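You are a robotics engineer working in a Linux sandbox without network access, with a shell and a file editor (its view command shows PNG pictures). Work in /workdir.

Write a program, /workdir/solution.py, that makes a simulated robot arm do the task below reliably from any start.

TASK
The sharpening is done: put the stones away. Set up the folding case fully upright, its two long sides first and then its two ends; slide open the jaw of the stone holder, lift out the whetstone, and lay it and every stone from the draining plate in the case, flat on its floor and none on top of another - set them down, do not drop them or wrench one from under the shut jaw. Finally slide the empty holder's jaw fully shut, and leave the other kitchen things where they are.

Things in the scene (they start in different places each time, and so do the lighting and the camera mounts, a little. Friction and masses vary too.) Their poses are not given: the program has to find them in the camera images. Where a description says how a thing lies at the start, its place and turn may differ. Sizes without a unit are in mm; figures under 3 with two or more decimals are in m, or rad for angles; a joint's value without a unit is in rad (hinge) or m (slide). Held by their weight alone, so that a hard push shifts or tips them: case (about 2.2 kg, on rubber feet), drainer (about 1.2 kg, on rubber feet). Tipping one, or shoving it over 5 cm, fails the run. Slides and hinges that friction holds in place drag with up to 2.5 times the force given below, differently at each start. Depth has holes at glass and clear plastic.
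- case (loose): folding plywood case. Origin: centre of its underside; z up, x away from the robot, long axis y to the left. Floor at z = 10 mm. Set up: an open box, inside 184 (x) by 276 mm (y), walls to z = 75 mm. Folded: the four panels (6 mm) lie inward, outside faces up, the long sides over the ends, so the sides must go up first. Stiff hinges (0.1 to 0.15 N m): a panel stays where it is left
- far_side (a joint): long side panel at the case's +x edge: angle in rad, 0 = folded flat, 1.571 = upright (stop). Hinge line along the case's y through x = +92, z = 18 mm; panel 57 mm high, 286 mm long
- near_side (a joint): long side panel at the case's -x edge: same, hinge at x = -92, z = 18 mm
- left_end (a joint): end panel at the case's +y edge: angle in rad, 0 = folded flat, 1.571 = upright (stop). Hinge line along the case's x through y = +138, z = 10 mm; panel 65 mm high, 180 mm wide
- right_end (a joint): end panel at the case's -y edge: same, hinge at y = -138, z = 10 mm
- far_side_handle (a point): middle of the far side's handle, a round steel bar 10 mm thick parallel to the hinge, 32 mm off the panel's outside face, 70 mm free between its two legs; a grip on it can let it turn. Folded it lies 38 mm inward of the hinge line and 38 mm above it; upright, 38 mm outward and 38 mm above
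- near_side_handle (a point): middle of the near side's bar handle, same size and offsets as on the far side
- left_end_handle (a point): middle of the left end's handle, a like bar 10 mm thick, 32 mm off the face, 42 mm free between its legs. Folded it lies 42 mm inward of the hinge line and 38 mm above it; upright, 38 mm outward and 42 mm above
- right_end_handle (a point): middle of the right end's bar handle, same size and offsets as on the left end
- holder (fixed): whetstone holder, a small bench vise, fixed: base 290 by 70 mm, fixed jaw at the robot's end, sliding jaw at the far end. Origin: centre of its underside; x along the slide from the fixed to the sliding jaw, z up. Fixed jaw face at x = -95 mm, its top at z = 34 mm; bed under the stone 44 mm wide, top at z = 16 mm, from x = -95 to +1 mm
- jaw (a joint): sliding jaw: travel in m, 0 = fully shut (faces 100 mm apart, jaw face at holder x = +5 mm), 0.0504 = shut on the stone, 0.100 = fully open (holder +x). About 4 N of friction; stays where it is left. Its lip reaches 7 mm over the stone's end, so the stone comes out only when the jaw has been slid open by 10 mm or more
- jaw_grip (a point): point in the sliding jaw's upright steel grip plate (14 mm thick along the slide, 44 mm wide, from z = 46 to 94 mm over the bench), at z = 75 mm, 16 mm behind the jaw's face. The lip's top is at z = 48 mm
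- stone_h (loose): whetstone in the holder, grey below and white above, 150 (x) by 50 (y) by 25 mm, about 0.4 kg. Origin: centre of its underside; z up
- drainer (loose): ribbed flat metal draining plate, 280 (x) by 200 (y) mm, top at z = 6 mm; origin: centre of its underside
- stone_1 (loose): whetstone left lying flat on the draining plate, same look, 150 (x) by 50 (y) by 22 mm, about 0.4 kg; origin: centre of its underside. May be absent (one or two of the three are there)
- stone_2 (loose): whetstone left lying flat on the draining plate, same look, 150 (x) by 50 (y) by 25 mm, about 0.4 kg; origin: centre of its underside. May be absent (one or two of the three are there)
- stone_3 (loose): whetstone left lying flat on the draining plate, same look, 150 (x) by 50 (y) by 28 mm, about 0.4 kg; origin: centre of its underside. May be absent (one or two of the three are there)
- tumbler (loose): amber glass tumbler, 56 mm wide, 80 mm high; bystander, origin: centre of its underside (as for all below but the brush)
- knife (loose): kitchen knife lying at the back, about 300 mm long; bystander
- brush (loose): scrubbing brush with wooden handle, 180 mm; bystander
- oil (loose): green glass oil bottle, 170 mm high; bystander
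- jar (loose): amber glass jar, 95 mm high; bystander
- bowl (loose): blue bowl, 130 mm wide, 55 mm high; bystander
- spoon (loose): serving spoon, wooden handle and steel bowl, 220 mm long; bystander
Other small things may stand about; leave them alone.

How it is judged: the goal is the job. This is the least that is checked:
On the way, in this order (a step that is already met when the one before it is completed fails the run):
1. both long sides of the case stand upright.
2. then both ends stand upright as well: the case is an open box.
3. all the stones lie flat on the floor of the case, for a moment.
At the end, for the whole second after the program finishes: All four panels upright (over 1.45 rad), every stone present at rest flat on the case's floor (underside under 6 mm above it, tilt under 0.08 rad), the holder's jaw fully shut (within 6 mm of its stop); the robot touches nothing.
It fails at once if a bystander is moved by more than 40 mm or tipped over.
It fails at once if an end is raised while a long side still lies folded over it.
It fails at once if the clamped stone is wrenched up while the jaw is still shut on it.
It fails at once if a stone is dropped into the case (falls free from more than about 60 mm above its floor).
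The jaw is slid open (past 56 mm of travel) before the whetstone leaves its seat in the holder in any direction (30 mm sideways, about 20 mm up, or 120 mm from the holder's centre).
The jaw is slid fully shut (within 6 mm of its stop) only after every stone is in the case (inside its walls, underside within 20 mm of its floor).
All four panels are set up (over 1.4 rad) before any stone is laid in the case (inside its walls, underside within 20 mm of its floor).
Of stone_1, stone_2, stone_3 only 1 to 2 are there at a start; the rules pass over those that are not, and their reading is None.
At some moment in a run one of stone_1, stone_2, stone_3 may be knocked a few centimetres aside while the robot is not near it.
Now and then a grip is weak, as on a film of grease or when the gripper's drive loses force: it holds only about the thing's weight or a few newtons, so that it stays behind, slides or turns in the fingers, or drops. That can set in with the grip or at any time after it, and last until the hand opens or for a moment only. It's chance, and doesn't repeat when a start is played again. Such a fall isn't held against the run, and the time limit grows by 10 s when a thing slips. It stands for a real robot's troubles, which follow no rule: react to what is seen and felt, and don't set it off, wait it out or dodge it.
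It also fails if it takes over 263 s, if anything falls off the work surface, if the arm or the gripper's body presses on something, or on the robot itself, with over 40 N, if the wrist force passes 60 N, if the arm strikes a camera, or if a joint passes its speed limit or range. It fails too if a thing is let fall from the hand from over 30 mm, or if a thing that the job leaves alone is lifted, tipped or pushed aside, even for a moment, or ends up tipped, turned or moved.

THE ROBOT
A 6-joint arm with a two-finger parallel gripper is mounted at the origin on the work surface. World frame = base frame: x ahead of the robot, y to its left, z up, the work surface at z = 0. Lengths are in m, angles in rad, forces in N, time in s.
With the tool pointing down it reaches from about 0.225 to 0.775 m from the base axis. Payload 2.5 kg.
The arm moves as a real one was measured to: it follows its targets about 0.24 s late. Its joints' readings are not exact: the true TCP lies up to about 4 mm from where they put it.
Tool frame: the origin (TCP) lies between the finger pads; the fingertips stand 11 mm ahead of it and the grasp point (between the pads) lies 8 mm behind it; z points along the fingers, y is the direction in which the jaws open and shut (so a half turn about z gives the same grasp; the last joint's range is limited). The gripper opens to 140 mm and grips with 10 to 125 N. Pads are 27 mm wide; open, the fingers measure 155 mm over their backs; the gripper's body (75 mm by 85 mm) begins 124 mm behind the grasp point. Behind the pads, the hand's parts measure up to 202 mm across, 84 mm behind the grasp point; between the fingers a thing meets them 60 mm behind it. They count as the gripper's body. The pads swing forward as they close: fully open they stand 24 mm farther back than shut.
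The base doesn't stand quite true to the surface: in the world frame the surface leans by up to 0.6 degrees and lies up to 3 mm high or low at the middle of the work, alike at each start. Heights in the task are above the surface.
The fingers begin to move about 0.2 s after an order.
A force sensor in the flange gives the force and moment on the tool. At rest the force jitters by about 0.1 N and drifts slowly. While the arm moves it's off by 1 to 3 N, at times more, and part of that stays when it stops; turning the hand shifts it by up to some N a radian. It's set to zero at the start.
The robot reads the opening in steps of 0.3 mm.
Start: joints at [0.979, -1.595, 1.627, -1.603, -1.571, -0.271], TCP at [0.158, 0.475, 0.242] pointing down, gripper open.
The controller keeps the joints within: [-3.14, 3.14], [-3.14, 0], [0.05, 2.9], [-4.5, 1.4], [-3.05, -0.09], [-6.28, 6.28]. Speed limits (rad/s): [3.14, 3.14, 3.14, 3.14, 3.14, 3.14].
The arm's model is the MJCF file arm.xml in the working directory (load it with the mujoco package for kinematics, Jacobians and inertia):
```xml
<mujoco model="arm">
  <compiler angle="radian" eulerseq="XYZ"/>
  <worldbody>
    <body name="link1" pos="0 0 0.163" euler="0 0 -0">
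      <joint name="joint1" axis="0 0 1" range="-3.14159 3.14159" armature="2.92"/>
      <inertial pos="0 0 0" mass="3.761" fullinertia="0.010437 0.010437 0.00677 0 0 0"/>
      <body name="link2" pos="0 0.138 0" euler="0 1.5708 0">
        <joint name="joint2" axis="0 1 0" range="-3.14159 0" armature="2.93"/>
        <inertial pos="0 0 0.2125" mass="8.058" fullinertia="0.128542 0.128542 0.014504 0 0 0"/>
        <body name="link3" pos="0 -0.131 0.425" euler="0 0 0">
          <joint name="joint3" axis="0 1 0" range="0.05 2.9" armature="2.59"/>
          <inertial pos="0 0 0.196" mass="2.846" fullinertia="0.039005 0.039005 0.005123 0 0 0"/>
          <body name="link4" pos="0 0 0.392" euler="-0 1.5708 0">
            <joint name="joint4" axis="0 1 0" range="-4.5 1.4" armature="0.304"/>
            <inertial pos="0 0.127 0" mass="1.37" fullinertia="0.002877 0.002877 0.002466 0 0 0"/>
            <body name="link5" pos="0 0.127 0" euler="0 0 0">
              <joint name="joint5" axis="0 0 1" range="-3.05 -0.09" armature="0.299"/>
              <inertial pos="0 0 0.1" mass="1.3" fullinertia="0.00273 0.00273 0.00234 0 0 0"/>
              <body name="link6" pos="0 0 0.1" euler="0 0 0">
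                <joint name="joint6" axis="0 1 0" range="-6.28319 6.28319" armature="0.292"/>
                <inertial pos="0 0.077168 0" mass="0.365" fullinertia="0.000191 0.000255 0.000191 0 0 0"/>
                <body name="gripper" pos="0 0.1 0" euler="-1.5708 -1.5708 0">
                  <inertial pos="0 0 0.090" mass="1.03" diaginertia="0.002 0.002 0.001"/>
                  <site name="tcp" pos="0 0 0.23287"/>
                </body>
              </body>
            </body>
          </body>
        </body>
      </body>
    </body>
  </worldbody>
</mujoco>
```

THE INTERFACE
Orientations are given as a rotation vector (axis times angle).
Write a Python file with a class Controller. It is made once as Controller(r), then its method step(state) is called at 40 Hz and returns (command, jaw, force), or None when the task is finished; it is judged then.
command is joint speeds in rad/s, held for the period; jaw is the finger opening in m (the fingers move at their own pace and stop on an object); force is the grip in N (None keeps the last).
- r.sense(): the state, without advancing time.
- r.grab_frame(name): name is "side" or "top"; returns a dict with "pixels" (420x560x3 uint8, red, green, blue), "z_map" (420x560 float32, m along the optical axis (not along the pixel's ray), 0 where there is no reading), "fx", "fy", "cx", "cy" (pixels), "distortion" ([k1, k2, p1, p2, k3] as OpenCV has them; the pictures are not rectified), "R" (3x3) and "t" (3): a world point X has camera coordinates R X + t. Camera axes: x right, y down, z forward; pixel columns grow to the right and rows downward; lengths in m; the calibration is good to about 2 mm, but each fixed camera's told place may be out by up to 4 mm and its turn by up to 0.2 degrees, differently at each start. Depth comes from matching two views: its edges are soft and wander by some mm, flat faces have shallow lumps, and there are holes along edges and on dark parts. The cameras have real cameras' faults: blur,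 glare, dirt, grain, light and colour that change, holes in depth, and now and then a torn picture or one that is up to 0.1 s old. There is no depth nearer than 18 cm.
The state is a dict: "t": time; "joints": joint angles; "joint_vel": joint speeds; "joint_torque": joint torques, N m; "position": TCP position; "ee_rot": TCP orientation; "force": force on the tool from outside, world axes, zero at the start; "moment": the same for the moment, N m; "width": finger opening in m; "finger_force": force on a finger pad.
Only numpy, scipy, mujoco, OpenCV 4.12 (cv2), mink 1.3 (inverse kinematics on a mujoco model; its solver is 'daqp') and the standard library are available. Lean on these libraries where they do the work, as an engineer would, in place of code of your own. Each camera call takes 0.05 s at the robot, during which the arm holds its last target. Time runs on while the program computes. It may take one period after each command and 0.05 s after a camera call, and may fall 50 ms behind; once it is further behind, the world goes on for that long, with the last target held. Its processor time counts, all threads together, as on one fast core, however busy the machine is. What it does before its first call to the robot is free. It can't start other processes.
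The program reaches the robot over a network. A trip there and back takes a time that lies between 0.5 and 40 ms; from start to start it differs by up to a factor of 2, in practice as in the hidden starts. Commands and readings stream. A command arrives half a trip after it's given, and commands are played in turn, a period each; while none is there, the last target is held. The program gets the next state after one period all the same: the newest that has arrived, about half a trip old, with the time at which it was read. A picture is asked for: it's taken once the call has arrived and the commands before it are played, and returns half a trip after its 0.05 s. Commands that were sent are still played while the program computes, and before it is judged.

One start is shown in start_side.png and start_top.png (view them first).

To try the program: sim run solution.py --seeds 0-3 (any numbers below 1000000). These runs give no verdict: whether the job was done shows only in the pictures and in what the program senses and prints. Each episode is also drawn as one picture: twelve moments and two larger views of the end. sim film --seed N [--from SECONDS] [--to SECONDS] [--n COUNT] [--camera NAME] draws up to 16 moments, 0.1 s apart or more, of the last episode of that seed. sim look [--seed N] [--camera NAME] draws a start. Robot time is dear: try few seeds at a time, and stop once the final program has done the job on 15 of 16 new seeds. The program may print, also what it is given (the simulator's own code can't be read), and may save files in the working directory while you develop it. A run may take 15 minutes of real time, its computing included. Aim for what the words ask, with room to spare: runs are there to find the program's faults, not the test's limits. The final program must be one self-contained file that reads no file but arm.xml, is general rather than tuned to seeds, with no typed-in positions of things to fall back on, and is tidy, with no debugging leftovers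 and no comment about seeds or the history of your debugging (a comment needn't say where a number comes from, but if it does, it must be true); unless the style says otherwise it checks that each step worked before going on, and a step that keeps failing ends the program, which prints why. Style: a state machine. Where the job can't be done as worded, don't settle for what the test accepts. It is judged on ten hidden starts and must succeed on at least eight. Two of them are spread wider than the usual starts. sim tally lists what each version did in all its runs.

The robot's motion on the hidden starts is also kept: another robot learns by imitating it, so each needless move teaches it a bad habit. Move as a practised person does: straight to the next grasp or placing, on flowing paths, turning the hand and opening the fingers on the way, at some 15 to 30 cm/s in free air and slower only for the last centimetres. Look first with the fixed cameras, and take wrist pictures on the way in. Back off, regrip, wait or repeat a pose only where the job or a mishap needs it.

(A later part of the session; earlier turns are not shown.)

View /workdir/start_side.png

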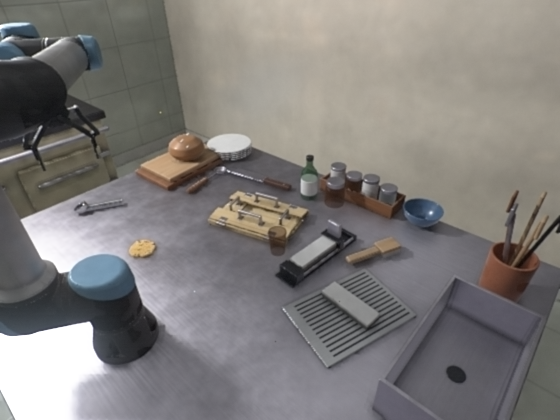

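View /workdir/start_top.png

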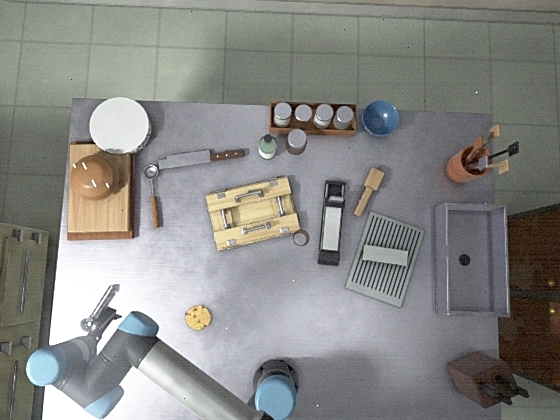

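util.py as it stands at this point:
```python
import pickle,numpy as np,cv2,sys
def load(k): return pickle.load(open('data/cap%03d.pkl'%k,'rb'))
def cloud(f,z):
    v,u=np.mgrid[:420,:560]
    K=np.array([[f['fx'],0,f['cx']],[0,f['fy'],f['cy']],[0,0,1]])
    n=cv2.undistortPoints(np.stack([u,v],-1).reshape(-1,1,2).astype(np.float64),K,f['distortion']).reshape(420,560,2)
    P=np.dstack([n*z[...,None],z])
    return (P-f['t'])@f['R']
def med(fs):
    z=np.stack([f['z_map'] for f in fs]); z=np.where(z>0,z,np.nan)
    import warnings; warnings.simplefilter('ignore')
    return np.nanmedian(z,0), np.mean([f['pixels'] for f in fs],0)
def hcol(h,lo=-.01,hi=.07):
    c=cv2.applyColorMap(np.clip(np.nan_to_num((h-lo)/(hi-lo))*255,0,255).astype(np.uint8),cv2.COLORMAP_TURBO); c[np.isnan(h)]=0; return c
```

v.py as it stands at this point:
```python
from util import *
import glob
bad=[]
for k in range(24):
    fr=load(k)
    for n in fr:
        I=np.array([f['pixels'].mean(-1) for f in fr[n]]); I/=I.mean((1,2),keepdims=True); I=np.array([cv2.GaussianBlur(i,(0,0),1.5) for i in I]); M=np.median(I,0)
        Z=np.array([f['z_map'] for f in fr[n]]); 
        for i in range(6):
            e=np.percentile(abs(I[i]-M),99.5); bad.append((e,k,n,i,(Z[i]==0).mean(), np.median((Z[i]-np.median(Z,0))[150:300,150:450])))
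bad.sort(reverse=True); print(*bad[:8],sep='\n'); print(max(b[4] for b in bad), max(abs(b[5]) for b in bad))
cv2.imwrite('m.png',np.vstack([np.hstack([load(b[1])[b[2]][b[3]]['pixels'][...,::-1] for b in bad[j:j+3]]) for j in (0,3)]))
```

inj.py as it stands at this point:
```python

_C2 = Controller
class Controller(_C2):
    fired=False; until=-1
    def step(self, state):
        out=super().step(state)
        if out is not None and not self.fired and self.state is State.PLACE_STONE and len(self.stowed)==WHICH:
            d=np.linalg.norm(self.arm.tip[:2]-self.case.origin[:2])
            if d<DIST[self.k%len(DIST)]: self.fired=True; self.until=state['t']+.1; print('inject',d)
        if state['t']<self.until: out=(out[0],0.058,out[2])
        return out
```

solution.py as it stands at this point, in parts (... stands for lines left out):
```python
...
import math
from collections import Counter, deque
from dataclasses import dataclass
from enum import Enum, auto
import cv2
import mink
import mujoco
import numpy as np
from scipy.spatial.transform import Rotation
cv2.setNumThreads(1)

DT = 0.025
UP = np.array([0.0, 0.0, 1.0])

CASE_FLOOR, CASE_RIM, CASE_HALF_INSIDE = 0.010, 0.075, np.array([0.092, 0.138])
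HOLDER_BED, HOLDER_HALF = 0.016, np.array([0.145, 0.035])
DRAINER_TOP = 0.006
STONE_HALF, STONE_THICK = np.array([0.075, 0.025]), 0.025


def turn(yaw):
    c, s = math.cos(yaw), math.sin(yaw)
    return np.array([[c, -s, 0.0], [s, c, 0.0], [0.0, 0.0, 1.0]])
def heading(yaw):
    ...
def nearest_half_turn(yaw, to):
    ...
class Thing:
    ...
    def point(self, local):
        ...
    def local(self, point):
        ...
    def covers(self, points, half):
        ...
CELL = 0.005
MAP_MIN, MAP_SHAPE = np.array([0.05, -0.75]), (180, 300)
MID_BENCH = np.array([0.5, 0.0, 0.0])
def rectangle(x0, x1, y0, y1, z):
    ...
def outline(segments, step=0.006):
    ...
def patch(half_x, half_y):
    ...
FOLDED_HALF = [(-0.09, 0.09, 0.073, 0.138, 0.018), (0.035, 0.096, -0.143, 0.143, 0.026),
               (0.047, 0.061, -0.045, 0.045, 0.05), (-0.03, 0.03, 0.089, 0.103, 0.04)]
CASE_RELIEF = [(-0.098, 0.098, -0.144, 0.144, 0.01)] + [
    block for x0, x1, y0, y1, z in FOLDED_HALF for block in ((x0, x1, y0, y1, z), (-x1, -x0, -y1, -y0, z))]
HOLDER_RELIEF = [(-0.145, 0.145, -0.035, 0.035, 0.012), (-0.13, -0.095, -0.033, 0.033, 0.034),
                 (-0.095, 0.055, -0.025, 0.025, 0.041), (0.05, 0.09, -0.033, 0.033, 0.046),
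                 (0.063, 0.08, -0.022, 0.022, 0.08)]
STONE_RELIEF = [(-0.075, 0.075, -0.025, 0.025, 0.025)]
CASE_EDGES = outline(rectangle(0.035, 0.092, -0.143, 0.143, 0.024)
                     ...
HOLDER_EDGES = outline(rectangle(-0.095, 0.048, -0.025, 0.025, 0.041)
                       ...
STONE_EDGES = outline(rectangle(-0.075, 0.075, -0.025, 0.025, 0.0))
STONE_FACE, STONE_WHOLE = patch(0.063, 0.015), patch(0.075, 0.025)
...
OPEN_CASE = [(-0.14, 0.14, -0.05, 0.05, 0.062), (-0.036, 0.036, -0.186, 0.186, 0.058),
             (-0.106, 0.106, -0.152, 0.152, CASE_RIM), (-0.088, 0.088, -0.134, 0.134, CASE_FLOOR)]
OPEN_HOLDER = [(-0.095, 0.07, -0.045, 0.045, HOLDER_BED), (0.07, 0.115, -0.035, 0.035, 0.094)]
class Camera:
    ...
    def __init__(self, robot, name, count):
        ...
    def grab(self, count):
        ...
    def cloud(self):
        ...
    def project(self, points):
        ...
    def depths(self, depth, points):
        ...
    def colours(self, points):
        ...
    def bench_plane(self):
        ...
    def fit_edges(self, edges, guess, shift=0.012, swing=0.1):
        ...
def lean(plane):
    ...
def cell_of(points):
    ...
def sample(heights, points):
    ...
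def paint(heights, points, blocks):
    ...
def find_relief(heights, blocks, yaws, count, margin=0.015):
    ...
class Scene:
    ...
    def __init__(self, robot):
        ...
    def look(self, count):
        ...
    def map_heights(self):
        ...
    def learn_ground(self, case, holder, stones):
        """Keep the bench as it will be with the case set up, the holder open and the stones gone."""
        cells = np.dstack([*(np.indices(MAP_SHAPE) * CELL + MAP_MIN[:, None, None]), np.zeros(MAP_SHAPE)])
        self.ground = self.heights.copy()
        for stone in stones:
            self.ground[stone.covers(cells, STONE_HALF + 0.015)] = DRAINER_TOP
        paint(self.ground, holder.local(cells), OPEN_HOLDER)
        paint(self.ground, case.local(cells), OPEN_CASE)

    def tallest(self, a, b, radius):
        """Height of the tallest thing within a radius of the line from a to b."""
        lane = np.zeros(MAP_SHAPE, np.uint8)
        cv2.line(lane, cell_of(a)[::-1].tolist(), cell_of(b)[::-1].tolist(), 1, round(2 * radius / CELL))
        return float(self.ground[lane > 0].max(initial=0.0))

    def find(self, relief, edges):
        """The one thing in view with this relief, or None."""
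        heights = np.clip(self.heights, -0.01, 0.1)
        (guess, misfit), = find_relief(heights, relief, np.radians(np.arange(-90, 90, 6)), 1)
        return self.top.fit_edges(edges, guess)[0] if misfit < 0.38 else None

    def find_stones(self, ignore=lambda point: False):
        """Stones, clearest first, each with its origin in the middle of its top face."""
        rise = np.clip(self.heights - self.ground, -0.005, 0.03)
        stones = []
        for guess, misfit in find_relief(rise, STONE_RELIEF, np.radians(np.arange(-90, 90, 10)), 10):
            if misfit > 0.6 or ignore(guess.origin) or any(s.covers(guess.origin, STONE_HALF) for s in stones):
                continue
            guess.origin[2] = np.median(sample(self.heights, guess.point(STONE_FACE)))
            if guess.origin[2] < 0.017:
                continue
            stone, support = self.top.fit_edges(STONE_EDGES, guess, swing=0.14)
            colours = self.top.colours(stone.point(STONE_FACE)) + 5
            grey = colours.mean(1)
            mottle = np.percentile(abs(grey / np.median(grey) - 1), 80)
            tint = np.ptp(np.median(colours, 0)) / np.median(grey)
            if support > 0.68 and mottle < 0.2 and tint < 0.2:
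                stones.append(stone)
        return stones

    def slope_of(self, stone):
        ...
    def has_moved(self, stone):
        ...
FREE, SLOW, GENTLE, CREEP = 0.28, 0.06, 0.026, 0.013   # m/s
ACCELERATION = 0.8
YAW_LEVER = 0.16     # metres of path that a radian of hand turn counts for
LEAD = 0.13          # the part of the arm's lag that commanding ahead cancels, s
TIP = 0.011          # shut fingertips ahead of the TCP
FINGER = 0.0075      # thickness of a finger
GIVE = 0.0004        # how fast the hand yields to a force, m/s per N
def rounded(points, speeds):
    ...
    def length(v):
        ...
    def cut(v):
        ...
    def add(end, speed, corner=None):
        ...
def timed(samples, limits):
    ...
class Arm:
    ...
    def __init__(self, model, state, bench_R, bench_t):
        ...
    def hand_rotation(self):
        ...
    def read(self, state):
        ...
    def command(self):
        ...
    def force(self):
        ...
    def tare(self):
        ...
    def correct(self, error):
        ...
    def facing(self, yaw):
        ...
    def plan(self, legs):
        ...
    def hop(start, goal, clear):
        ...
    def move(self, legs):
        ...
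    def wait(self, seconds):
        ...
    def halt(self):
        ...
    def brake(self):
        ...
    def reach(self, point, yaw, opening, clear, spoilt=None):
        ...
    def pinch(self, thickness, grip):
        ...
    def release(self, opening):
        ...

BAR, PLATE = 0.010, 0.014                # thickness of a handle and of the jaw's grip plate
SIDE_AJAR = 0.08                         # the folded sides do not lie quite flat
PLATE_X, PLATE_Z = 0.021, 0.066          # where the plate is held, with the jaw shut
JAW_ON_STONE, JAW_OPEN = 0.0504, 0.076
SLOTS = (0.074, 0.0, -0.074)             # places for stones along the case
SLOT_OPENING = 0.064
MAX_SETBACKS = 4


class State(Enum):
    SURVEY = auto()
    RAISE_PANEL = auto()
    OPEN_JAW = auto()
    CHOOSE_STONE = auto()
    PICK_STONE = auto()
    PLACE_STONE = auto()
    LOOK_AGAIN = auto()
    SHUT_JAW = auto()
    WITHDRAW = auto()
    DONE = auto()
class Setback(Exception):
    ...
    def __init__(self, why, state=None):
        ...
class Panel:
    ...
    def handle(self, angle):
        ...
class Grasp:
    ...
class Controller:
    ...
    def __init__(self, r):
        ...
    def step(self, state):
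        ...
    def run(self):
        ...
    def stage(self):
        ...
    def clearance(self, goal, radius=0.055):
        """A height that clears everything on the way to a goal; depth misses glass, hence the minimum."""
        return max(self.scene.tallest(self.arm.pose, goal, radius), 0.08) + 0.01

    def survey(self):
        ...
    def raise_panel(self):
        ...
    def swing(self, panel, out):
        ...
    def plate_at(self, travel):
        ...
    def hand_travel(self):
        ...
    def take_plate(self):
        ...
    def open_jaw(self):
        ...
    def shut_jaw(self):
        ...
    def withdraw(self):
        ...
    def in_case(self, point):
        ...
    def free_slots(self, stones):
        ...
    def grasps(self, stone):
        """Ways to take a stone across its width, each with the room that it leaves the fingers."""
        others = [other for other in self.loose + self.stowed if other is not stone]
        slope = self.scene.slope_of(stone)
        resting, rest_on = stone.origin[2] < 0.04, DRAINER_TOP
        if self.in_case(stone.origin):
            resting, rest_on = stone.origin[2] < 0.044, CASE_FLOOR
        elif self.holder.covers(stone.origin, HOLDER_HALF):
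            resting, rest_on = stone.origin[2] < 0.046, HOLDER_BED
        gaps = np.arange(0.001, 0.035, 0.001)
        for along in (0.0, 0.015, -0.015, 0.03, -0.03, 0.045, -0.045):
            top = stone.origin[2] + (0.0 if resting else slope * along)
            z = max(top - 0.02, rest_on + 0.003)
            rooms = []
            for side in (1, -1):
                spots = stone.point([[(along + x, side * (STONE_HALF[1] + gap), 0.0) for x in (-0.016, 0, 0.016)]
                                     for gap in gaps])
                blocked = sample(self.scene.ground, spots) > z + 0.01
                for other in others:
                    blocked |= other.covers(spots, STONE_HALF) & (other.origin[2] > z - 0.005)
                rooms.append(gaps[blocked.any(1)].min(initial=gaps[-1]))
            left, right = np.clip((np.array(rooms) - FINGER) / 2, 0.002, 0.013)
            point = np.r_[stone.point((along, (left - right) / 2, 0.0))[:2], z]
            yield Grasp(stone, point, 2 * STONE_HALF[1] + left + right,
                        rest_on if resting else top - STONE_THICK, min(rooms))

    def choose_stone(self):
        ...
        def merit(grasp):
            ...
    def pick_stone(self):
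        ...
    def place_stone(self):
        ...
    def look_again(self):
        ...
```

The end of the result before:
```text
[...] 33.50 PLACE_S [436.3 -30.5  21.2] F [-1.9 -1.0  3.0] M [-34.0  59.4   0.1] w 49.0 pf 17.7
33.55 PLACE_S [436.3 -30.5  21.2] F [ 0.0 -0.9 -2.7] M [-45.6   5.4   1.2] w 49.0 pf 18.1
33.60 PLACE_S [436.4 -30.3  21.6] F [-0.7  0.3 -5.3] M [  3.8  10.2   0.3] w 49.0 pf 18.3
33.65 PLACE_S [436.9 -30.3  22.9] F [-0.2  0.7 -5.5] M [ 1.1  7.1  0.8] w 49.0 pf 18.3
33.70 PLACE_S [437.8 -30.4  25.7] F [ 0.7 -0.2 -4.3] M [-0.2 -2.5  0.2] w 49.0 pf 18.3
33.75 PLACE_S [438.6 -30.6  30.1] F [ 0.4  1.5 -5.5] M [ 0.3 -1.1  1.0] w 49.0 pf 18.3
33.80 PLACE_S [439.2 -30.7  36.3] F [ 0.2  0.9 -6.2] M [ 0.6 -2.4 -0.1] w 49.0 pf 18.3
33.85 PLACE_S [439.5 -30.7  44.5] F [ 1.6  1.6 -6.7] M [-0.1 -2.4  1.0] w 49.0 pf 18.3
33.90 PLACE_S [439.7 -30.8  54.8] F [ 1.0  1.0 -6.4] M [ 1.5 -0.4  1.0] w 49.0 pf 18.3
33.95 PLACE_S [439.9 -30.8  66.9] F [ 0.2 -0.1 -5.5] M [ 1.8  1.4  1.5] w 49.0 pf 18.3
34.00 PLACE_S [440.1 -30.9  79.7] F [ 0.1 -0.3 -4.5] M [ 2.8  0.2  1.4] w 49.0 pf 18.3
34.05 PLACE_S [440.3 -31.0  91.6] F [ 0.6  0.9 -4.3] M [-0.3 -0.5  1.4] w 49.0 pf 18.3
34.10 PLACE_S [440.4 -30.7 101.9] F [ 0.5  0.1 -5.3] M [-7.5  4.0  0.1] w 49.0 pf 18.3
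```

```bash
cd /workdir; sed -i 's/and len(self.stowed)==WHICH:/and len(self.stowed)==WHICH and self.arm.tip[2]>.08:/' inj.py
(cat solution.py logtail.py; echo "WHICH=1; DIST=[0.42,0.3]"; cat inj.py) > devinj.py; sim run devinj.py --seeds 6-7 | grep -v drawn
```

```text
seed 6: ran (55.93 s, 2.11 s of it while the program computed)
  peaks (forces smoothed over 0.04 s; joint_speed as a share of its limit): {'wrist_N': 20.32, 'joint_speed': 0.52}
  printed:
    log 7
    [1.2] SURVEY 
    [6.9] RAISE_PANEL 2.72 1.61 1.57 1.65
    [11.4] RAISE_PANEL 2.74 0.76 1.50 -0.38
    [16.5] RAISE_PANEL -1.60 -1.58 1.54 -2.32
    [21.5] RAISE_PANEL -0.13 -0.13 1.55 0.16
    [25.1] OPEN_JAW -0.42
    [28.0] PICK_STONE 2.26 0.00
    [32.1] PLACE_STONE 1.88 10.83
    [32.1] CHOOSE_STONE 2.00 34.00 76.00 379.60 -239.00 26.49 0.00
    [36.2] PICK_STONE 1.16 0.00
    inject 0.29477821880679483
    PLACE_STONE: the stone slipped from the fingers
    [38.2] PLACE_STONE 
    [39.7] LOOK_AGAIN 2.00 1.00 1.00
    [40.2] CHOOSE_STONE 1.00 34.00 76.00 465.40 -326.00 29.18 0.00
    [43.6] PICK_STONE -0.03 0.00
    CHOOSE_STONE: a stone is not to be seen
    [48.2] PLACE_STONE 1.61 5.22
    CHOOSE_STONE: a stone is not to be seen
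    CHOOSE_STONE: a stone is not to be seen
    CHOOSE_STONE: a stone is not to be seen
    CHOOSE_STONE: a stone is not to be seen
    Giving up, CHOOSE_STONE keeps failing: a stone is not to be seen
    [54.1] LOOK_AGAIN 2.00 2.00 0.00
seed 7: ran (52.38 s, 1.28 s of it while the program computed)
  peaks (forces smoothed over 0.04 s; joint_speed as a share of its limit): {'wrist_N': 21.6, 'joint_speed': 0.58}
  printed:
    log 8
    [1.2] SURVEY 
    [6.8] RAISE_PANEL -0.35 -0.35 1.57 -0.06
    [11.5] RAISE_PANEL -0.09 -0.09 1.56 0.72
    [16.6] RAISE_PANEL -1.59 -1.46 1.55 -1.85
    [21.7] RAISE_PANEL 0.35 0.35 1.56 0.26
    [25.2] OPEN_JAW -2.17
    [28.1] PICK_STONE 3.51 0.00
    [31.8] PLACE_STONE 0.87 11.25
    [31.8] CHOOSE_STONE 1.00 34.00 76.00 370.60 -302.40 25.98 0.00
    [35.8] PICK_STONE 1.14 0.00
    inject 0.4147820669663195
    PLACE_STONE: the stone slipped from the fingers
    [37.6] PLACE_STONE 
    [39.0] LOOK_AGAIN 2.00 1.00 1.00
    [39.5] CHOOSE_STONE 1.00 34.00 76.00 469.40 -152.00 20.94 0.00
    [42.1] PICK_STONE 0.14 0.00
    [45.6] PLACE_STONE 6.10 18.95
    [50.3] SHUT_JAW -0.49 8.66
    [51.1] WITHDRAW 
2 run
```

```bash
cd /workdir; cat > lk.py <<'E'
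import pickle,sys,cv2,numpy as np
from util import hcol
from solution import *
def scene(name):
    d=pickle.load(open('looks/%s.pkl'%name,'rb')); sc=Scene.__new__(Scene); sc.__dict__.update(d)
    for n in('top','side'):
        c=Camera.__new__(Camera); c.__dict__.update(d[n]); soft=cv2.GaussianBlur(np.log(c.image+12),(0,0),.7)
        c.slopes=[cv2.Sobel(soft,cv2.CV_32F,*o,scale=1/8) for o in((1,0),(0,1))]
        px=np.dstack(np.meshgrid(np.arange(560),np.arange(420))).astype(np.float32)
        c.rays=np.dstack([cv2.undistortPoints(px.reshape(-1,1,2),c.K,c.distortion).reshape(420,560,2),np.ones((420,560),np.float32)])
        setattr(sc,n,c)
    sc.cameras=[sc.top,sc.side]; sc.case=Thing(*d['case']); sc.holder=Thing(*d['holder']); return sc
if __name__=='__main__':
  rows=[]
  for name in sys.argv[1:]:
    sc=scene(name); ims=[]
    for c,sl in((sc.top,np.s_[140:320,160:440]),(sc.side,np.s_[160:340,150:430])):
        im=cv2.resize(np.clip(c.image*120/c.image[sl].mean(),0,255)[...,::-1].astype(np.uint8),None,fx=2,fy=2,interpolation=cv2.INTER_CUBIC)
        for o,y in sc.found:
            for p in c.project(Thing(o,y).point([[a*.075,b*.025,0] for a in(1,-1) for b in(1,-1)])): cv2.circle(im,tuple(int(v) for v in p*2+1),2,(0,0,255),-1)
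        ims.append(im[sl[0].start*2:sl[0].stop*2,sl[1].start*2:sl[1].stop*2])
    ims.append(cv2.resize(hcol(sc.heights-sc.ground)[::-1,::-1],None,fx=2,fy=2))
    rows.append(np.hstack(ims))
  cv2.imwrite('m.png',np.vstack(rows))
E
ls looks | grep -e 007 -e 008; python lk.py 007_2 007_3 007_7 008_3
```

View /workdir/m.png

```text
007_1.pkl
007_2.pkl
007_3.pkl
007_4.pkl
007_5.pkl
007_6.pkl
007_7.pkl
007_8.pkl
008_1.pkl
008_2.pkl
008_3.pkl
008_4.pkl
```

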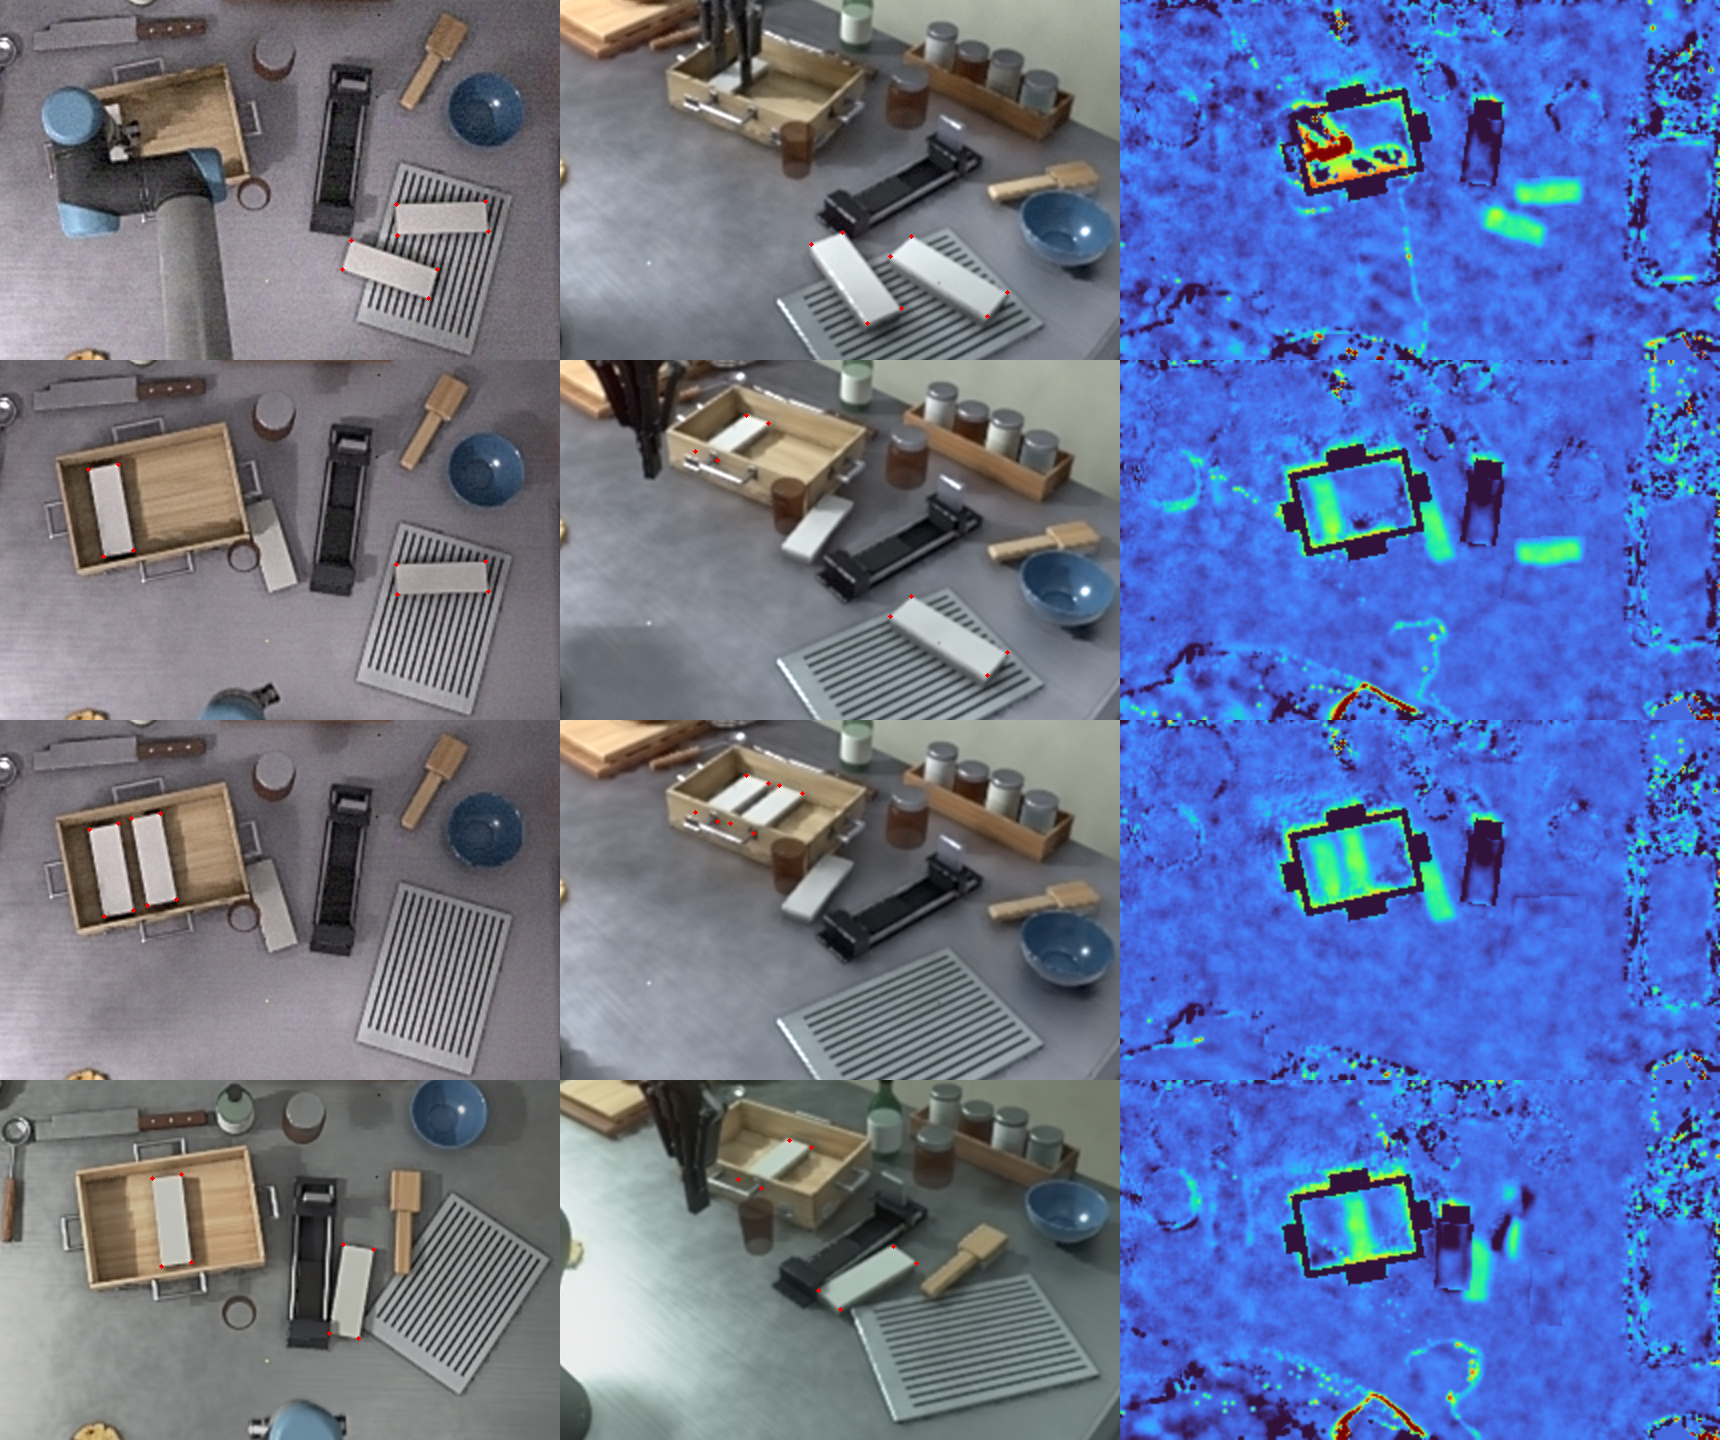

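```bash
cd /workdir; cat > cand.py <<'E'
from lk import *
np.set_printoptions(precision=3,suppress=True,linewidth=190)
for name in sys.argv[1:]:
    self=scene(name); print(name)
    rise = np.clip(self.heights - self.ground, -0.005, 0.03)
    for guess, misfit in find_relief(rise, STONE_RELIEF, np.radians(np.arange(-90, 90, 10)), 8):
        if misfit>.7: continue
        guess.origin[2] = np.median(sample(self.heights, guess.point(STONE_FACE)))
        stone, support = self.top.fit_edges(STONE_EDGES, guess, swing=0.14)
        s2, sup2 = self.side.fit_edges(STONE_EDGES, guess, swing=0.14)
        colours = self.top.colours(stone.point(STONE_FACE)) + 5
        grey = colours.mean(1)
        mottle = np.percentile(abs(grey / np.median(grey) - 1), 80)
        tint = np.ptp(np.median(colours, 0)) / np.median(grey)
        print('  ',stone.origin,'%.2f mis %.2f sup %.2f/%.2f mot %.2f tint %.2f rise %.3f slope %.2f'%(stone.yaw,misfit,support,sup2,mottle,tint,np.percentile(sample(rise,stone.point(STONE_FACE)),25),self.slope_of(stone)))
E
python cand.py 007_3 007_4 007_7 008_3
cat > v.py <<'E'
from util import *
from solution import *
class R:
    def __init__(s,k): s.f=load(k); s.i=0
    def grab_frame(s,n): s.i+=1; return s.f[n][s.i%6]
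ims=[]
cells = np.dstack([*(np.indices(MAP_SHAPE) * CELL + MAP_MIN[:, None, None]), np.zeros(MAP_SHAPE)])
for k in range(24):
    sc=Scene(R(k))
    hole=lambda c,z: cv2.remap((c.depth==0).astype(np.float32),c.project(cells+UP*z),None,cv2.INTER_LINEAR)
    side=np.mean([hole(sc.side,z) for z in(.015,.04,.065)],0)
    ring=np.zeros((15,15),np.float32); cv2.circle(ring,(7,7),5,1); disc=cv2.circle(ring*0,(7,7),4,1,-1)
    top=cv2.filter2D(hole(sc.top,.06),-1,ring/ring.sum()); side=cv2.filter2D(side,-1,disc/disc.sum())
    s=top*side; i,j=np.unravel_index(s[:130].argmax(),s[:130].shape); print(k,'%.2f %.2f %.2f'%(s[i,j],top[i,j],side[i,j]),cells[i,j,:2].round(3))
    im=hcol(sc.heights); im[s>.3]=255; ims.append(im[::-1,::-1])
cv2.imwrite('m.png',np.vstack([np.hstack(ims[i*4:i*4+4]) for i in range(6)]))
E
python v.py
```

View /workdir/m.png

```text
007_3
   [ 0.465 -0.326  0.029] -1.52 mis 0.11 sup 0.84/0.76 mot 0.02 tint 0.04 rise 0.022 slope 0.01
   [ 0.518 -0.041  0.021] 0.31 mis 0.23 sup 0.81/0.83 mot 0.34 tint 0.04 rise 0.020 slope -0.03
   [0.573 0.228 0.033] 0.20 mis 0.38 sup 0.91/0.73 mot 0.03 tint 0.05 rise 0.021 slope -0.05
   [0.595 0.636 0.069] -1.30 mis 0.67 sup 0.42/0.54 mot 0.19 tint 0.50 rise 0.001 slope 0.70
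   [0.08  0.456 0.003] 0.30 mis 0.69 sup 0.06/0.34 mot 0.01 tint 0.02 rise 0.001 slope -0.04
007_4
   [ 0.518 -0.039  0.022] 0.31 mis 0.33 sup 0.80/0.83 mot 0.49 tint 0.14 rise 0.020 slope 0.02
   [0.92  0.494 0.013] -0.08 mis 0.63 sup 0.31/0.46 mot 0.65 tint 0.05 rise 0.002 slope -0.66
   [0.08  0.469 0.007] 0.34 mis 0.67 sup 0.05/0.40 mot 0.01 tint 0.02 rise 0.002 slope -0.06
   [0.777 0.39  0.006] 0.96 mis 0.67 sup 0.38/0.72 mot 0.11 tint 0.05 rise 0.001 slope -0.12
007_7
   [ 0.518 -0.041  0.021] 0.31 mis 0.23 sup 0.79/0.83 mot 0.23 tint 0.05 rise 0.020 slope -0.03
   [0.573 0.228 0.032] 0.20 mis 0.40 sup 0.91/0.74 mot 0.03 tint 0.05 rise 0.021 slope -0.04
   [0.592 0.157 0.033] 0.20 mis 0.43 sup 0.90/0.74 mot 0.02 tint 0.05 rise 0.022 slope 0.02
008_3
   [ 0.469 -0.152  0.021] -0.15 mis 0.30 sup 0.88/0.85 mot 0.01 tint 0.05 rise 0.019 slope 0.00
   [0.579 0.152 0.034] 0.15 mis 0.43 sup 0.80/0.64 mot 0.00 tint 0.04 rise 0.022 slope -0.02
   [ 0.536 -0.252  0.01 ] -0.01 mis 0.58 sup 0.68/0.62 mot 0.40 tint 0.21 rise 0.002 slope 0.04
   [ 0.489 -0.155  0.02 ] -0.15 mis 0.69 sup 0.71/0.67 mot 0.01 tint 0.05 rise 0.018 slope -0.05
0 0.76 0.76 1.00 [0.365 0.08 ]
1 0.73 0.77 0.95 [0.41 0.14]
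2 0.68 0.68 1.00 [0.41  0.065]
3 0.74 0.74 1.00 [0.325 0.175]
4 0.77 0.77 1.00 [0.485 0.05 ]
5 0.77 0.77 1.00 [0.47  0.055]
6 0.66 0.66 1.00 [ 0.5  -0.01]
7 0.72 0.72 1.00 [0.425 0.035]
8 0.81 0.81 1.00 [ 0.525 -0.08 ]
9 0.66 0.66 1.00 [0.4  0.04]
10 0.70 0.70 1.00 [0.385 0.025]
11 0.69 0.70 0.98 [0.35  0.065]
12 0.75 0.75 1.00 [0.435 0.005]
13 0.69 0.69 1.00 [0.46  0.055]
14 0.77 0.77 1.00 [0.31 0.16]
15 0.68 0.68 1.00 [0.405 0.015]
16 0.71 0.71 1.00 [0.38  0.035]
17 0.74 0.74 1.00 [0.45  0.075]
18 0.68 0.68 1.00 [0.37 0.08]
19 0.80 0.80 1.00 [0.325 0.11 ]
20 0.70 0.70 1.00 [0.38 0.1 ]
21 0.75 0.75 1.00 [0.405 0.045]
22 0.77 0.77 1.00 [ 0.365 -0.005]
23 0.78 0.78 1.00 [0.385 0.055]
```

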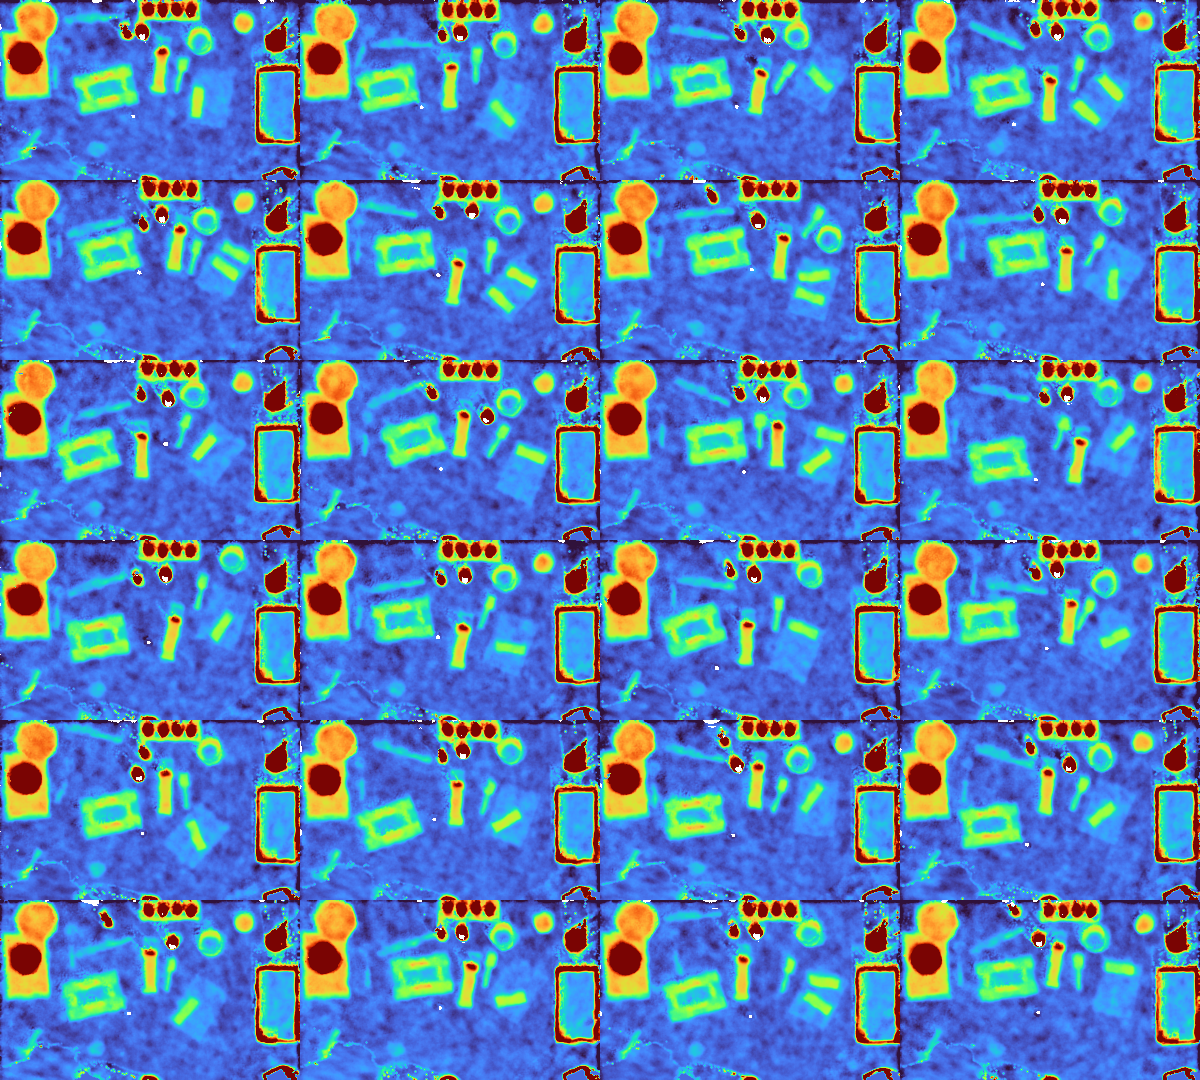

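```bash
cd /workdir; python - <<'E'
s=open('solution.py').read()
a=s.index("            guess.origin[2] = np.median(sample"); b=s.index("        return stones\n\n    def slope_of")
s=s[:a]+'''            face = guess.point(STONE_FACE)
            if np.percentile(sample(rise, face), 35) < 0.012:
                continue
            guess.origin[2] = np.median(sample(self.heights, face))
            stone, support = self.top.fit_edges(STONE_EDGES, guess, swing=0.14)
            colour = np.median(self.top.colours(stone.point(STONE_FACE)), 0) + 5
            if support > 0.68 and np.ptp(colour) < 0.2 * colour.mean():
                stones.append(stone)
'''+s[b:]
s=s.replace("if misfit > 0.6 or ignore","if misfit > 0.7 or ignore")
s=s.replace('''        paint(self.ground, case.local(cells), OPEN_CASE)
''','''        paint(self.ground, case.local(cells), OPEN_CASE)
        glass = self.find_glass(cells)
        self.ground[glass] = np.maximum(self.ground[glass], GLASS_HEIGHT)

    def find_glass(self, cells):
        """Cells under glassware, which shows as a ring of depth holes from above and a solid hole from the side."""
        def holes(camera, z):
            return cv2.remap((camera.depth == 0).astype(np.float32), camera.project(cells + z * UP), None,
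                             cv2.INTER_LINEAR)

        def circle(radius, thickness):
            return cv2.circle(np.zeros((15, 15), np.float32), (7, 7), round(radius / CELL), 1, thickness)

        ring, disc = circle(0.025, 1), circle(0.02, -1)
        above = cv2.filter2D(holes(self.top, 0.06), -1, ring / ring.sum())
        beside = cv2.filter2D(np.mean([holes(self.side, z) for z in (0.015, 0.04, 0.065)], 0), -1, disc / disc.sum())
        return cv2.dilate((above * beside > 0.45).astype(np.uint8), circle(0.03, -1).astype(np.uint8)) > 0
''')
s=s.replace("DRAINER_TOP = 0.006","DRAINER_TOP, GLASS_HEIGHT = 0.006, 0.08")
s=s.replace("on the way to a goal; depth misses glass, hence the minimum.","on the way to a goal.").replace("goal, radius), 0.08) + 0.01","goal, radius), GLASS_HEIGHT) + 0.01")
s=s.replace("for along in (0.0, 0.015, -0.015, 0.03, -0.03, 0.045, -0.045):","for along in np.linspace(-0.06, 0.06, 13):")
s=s.replace("MAX_SETBACKS = 4","MAX_SETBACKS = 5")
open('solution.py','w').write(s)
E
cat > inj.py <<'E'

_C2 = Controller
class Controller(_C2):
    until=-1; frac=None; n=0; done=None
    def step(self, state):
        out=super().step(state)
        if self.done is None: self.done=set(); self.rng=np.random.default_rng(int(self.case.origin[0]*1e5))
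        if self.state is not State.PLACE_STONE: self.frac=None
        elif out is not None and len(self.stowed) not in self.done:
            if self.frac is None: self.frac=self.rng.uniform(LO,HI); self.y0=self.arm.tip[1]
            f=(self.arm.tip[1]-self.y0)/(self.case.origin[1]+.074*(1-len(self.stowed))-self.y0)
            if f>self.frac and self.arm.tip[2]>.08 and self.arm.width<.052: self.done.add(len(self.stowed)); self.until=state['t']+.1; print('inject %.2f'%f)
        if state['t']<self.until and out: out=(out[0],0.058,out[2])
        return out
E
cat > inj.sh <<'E'
cd /workdir; (cat solution.py logtail.py; echo "LO,HI=$2,$3"; cat inj.py) > devinj.py; sim run devinj.py --seeds $1 | grep -v -e drawn -e RAISE_PANEL\  -e SURVEY -e printed
E
bash inj.sh 8-11 0.0 0.8
```

```text
seed 8: ran (48.11 s, 1.93 s of it while the program computed)
  peaks (forces smoothed over 0.04 s; joint_speed as a share of its limit): {'wrist_N': 21.61, 'joint_speed': 0.53}
    log 10
    [25.2] OPEN_JAW -0.23
    [28.1] PICK_STONE 2.65 0.00
    inject 0.04
    PLACE_STONE: the stone slipped from the fingers
    [29.6] PLACE_STONE 
    [31.1] LOOK_AGAIN 1.00 0.00 1.00
    [31.7] CHOOSE_STONE 1.00 34.00 76.00 494.00 -369.00 30.32 0.00
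    [35.3] PICK_STONE -0.03 0.00
    CHOOSE_STONE: a stone is not to be seen
    [40.0] PLACE_STONE 1.37 7.75
    CHOOSE_STONE: a stone is not to be seen
    CHOOSE_STONE: a stone is not to be seen
    CHOOSE_STONE: a stone is not to be seen
    CHOOSE_STONE: a stone is not to be seen
    CHOOSE_STONE: a stone is not to be seen
    Giving up, CHOOSE_STONE keeps failing: a stone is not to be seen
    [46.2] LOOK_AGAIN 1.00 1.00 0.00
seed 9: ran (45.91 s, 2.01 s of it while the program computed)
  peaks (forces smoothed over 0.04 s; joint_speed as a share of its limit): {'wrist_N': 23.19, 'joint_speed': 0.57}
    log 11
    [24.4] OPEN_JAW -1.42
    [27.4] PICK_STONE -0.32 0.00
    inject 0.49
    PLACE_STONE: the stone slipped from the fingers
    [29.4] PLACE_STONE 
    [31.1] LOOK_AGAIN 2.00 1.00 1.00
    [31.7] CHOOSE_STONE 1.00 34.00 76.00 505.40 -274.00 32.72 0.00
    [35.4] PICK_STONE -2.74 0.00
    inject 0.41
    PLACE_STONE: the stone slipped from the fingers
    [37.7] PLACE_STONE 
    CHOOSE_STONE: a stone is not to be seen
    CHOOSE_STONE: a stone is not to be seen
    CHOOSE_STONE: a stone is not to be seen
    CHOOSE_STONE: a stone is not to be seen
    CHOOSE_STONE: a stone is not to be seen
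    CHOOSE_STONE: a stone is not to be seen
    Giving up, CHOOSE_STONE keeps failing: a stone is not to be seen
    [44.0] LOOK_AGAIN 1.00 1.00 0.00
seed 10: ran (69.0 s, 1.59 s of it while the program computed)
  peaks (forces smoothed over 0.04 s; joint_speed as a share of its limit): {'wrist_N': 35.43, 'joint_speed': 0.53}
    log 9
    [25.2] OPEN_JAW -0.26
    [28.1] PICK_STONE 1.64 0.00
    inject 0.76
    PLACE_STONE: the stone slipped from the fingers
    [30.6] PLACE_STONE 
    [32.3] LOOK_AGAIN 3.00 1.00 2.00
    [32.9] CHOOSE_STONE 2.00 34.00 76.00 435.60 -342.20 32.35 0.00
    [36.6] PICK_STONE 0.20 0.00
    inject 0.02
    PLACE_STONE: the stone slipped from the fingers
    [38.1] PLACE_STONE 
    [39.4] LOOK_AGAIN 3.00 1.00 2.00
    [40.0] CHOOSE_STONE 2.00 34.00 76.00 455.20 -233.60 29.58 0.00
    [42.8] PICK_STONE 0.21 0.01
    [46.6] PLACE_STONE 7.76 22.09
    [46.6] CHOOSE_STONE 1.00 34.00 76.00 615.60 -413.00 25.39 0.00
    [51.1] PICK_STONE -1.72 0.00
    inject 0.05
    PLACE_STONE: the stone slipped from the fingers
    [52.7] PLACE_STONE 
    [54.5] LOOK_AGAIN 3.00 2.00 1.00
    [55.1] CHOOSE_STONE 1.00 34.00 76.00 582.60 -224.00 20.40 0.00
    [58.3] PICK_STONE -0.21 0.00
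    [62.0] PLACE_STONE 6.23 5.50
    [66.9] SHUT_JAW -0.82 8.92
    [67.7] WITHDRAW 
seed 11: ran (48.4 s, 1.98 s of it while the program computed)
  peaks (forces smoothed over 0.04 s; joint_speed as a share of its limit): {'wrist_N': 38.1, 'joint_speed': 0.55}
    log 12
    [24.9] OPEN_JAW -1.64
    [27.9] PICK_STONE 1.83 0.00
    inject 0.51
    PLACE_STONE: the stone slipped from the fingers
    [30.1] PLACE_STONE 
    [31.8] LOOK_AGAIN 1.00 0.00 1.00
    [32.4] CHOOSE_STONE 1.00 34.00 76.00 388.60 -270.00 27.22 0.00
    [35.9] PICK_STONE 1.53 0.00
    PLACE_STONE: the stone did not come to rest at the height of the floor
    [39.8] PLACE_STONE 25.27 12.26
    CHOOSE_STONE: a stone is not to be seen
    CHOOSE_STONE: a stone is not to be seen
    CHOOSE_STONE: a stone is not to be seen
    CHOOSE_STONE: a stone is not to be seen
    CHOOSE_STONE: a stone is not to be seen
    CHOOSE_STONE: a stone is not to be seen
    Giving up, CHOOSE_STONE keeps failing: a stone is not to be seen
    [46.5] LOOK_AGAIN 0.00 0.00 0.00
4 run
```

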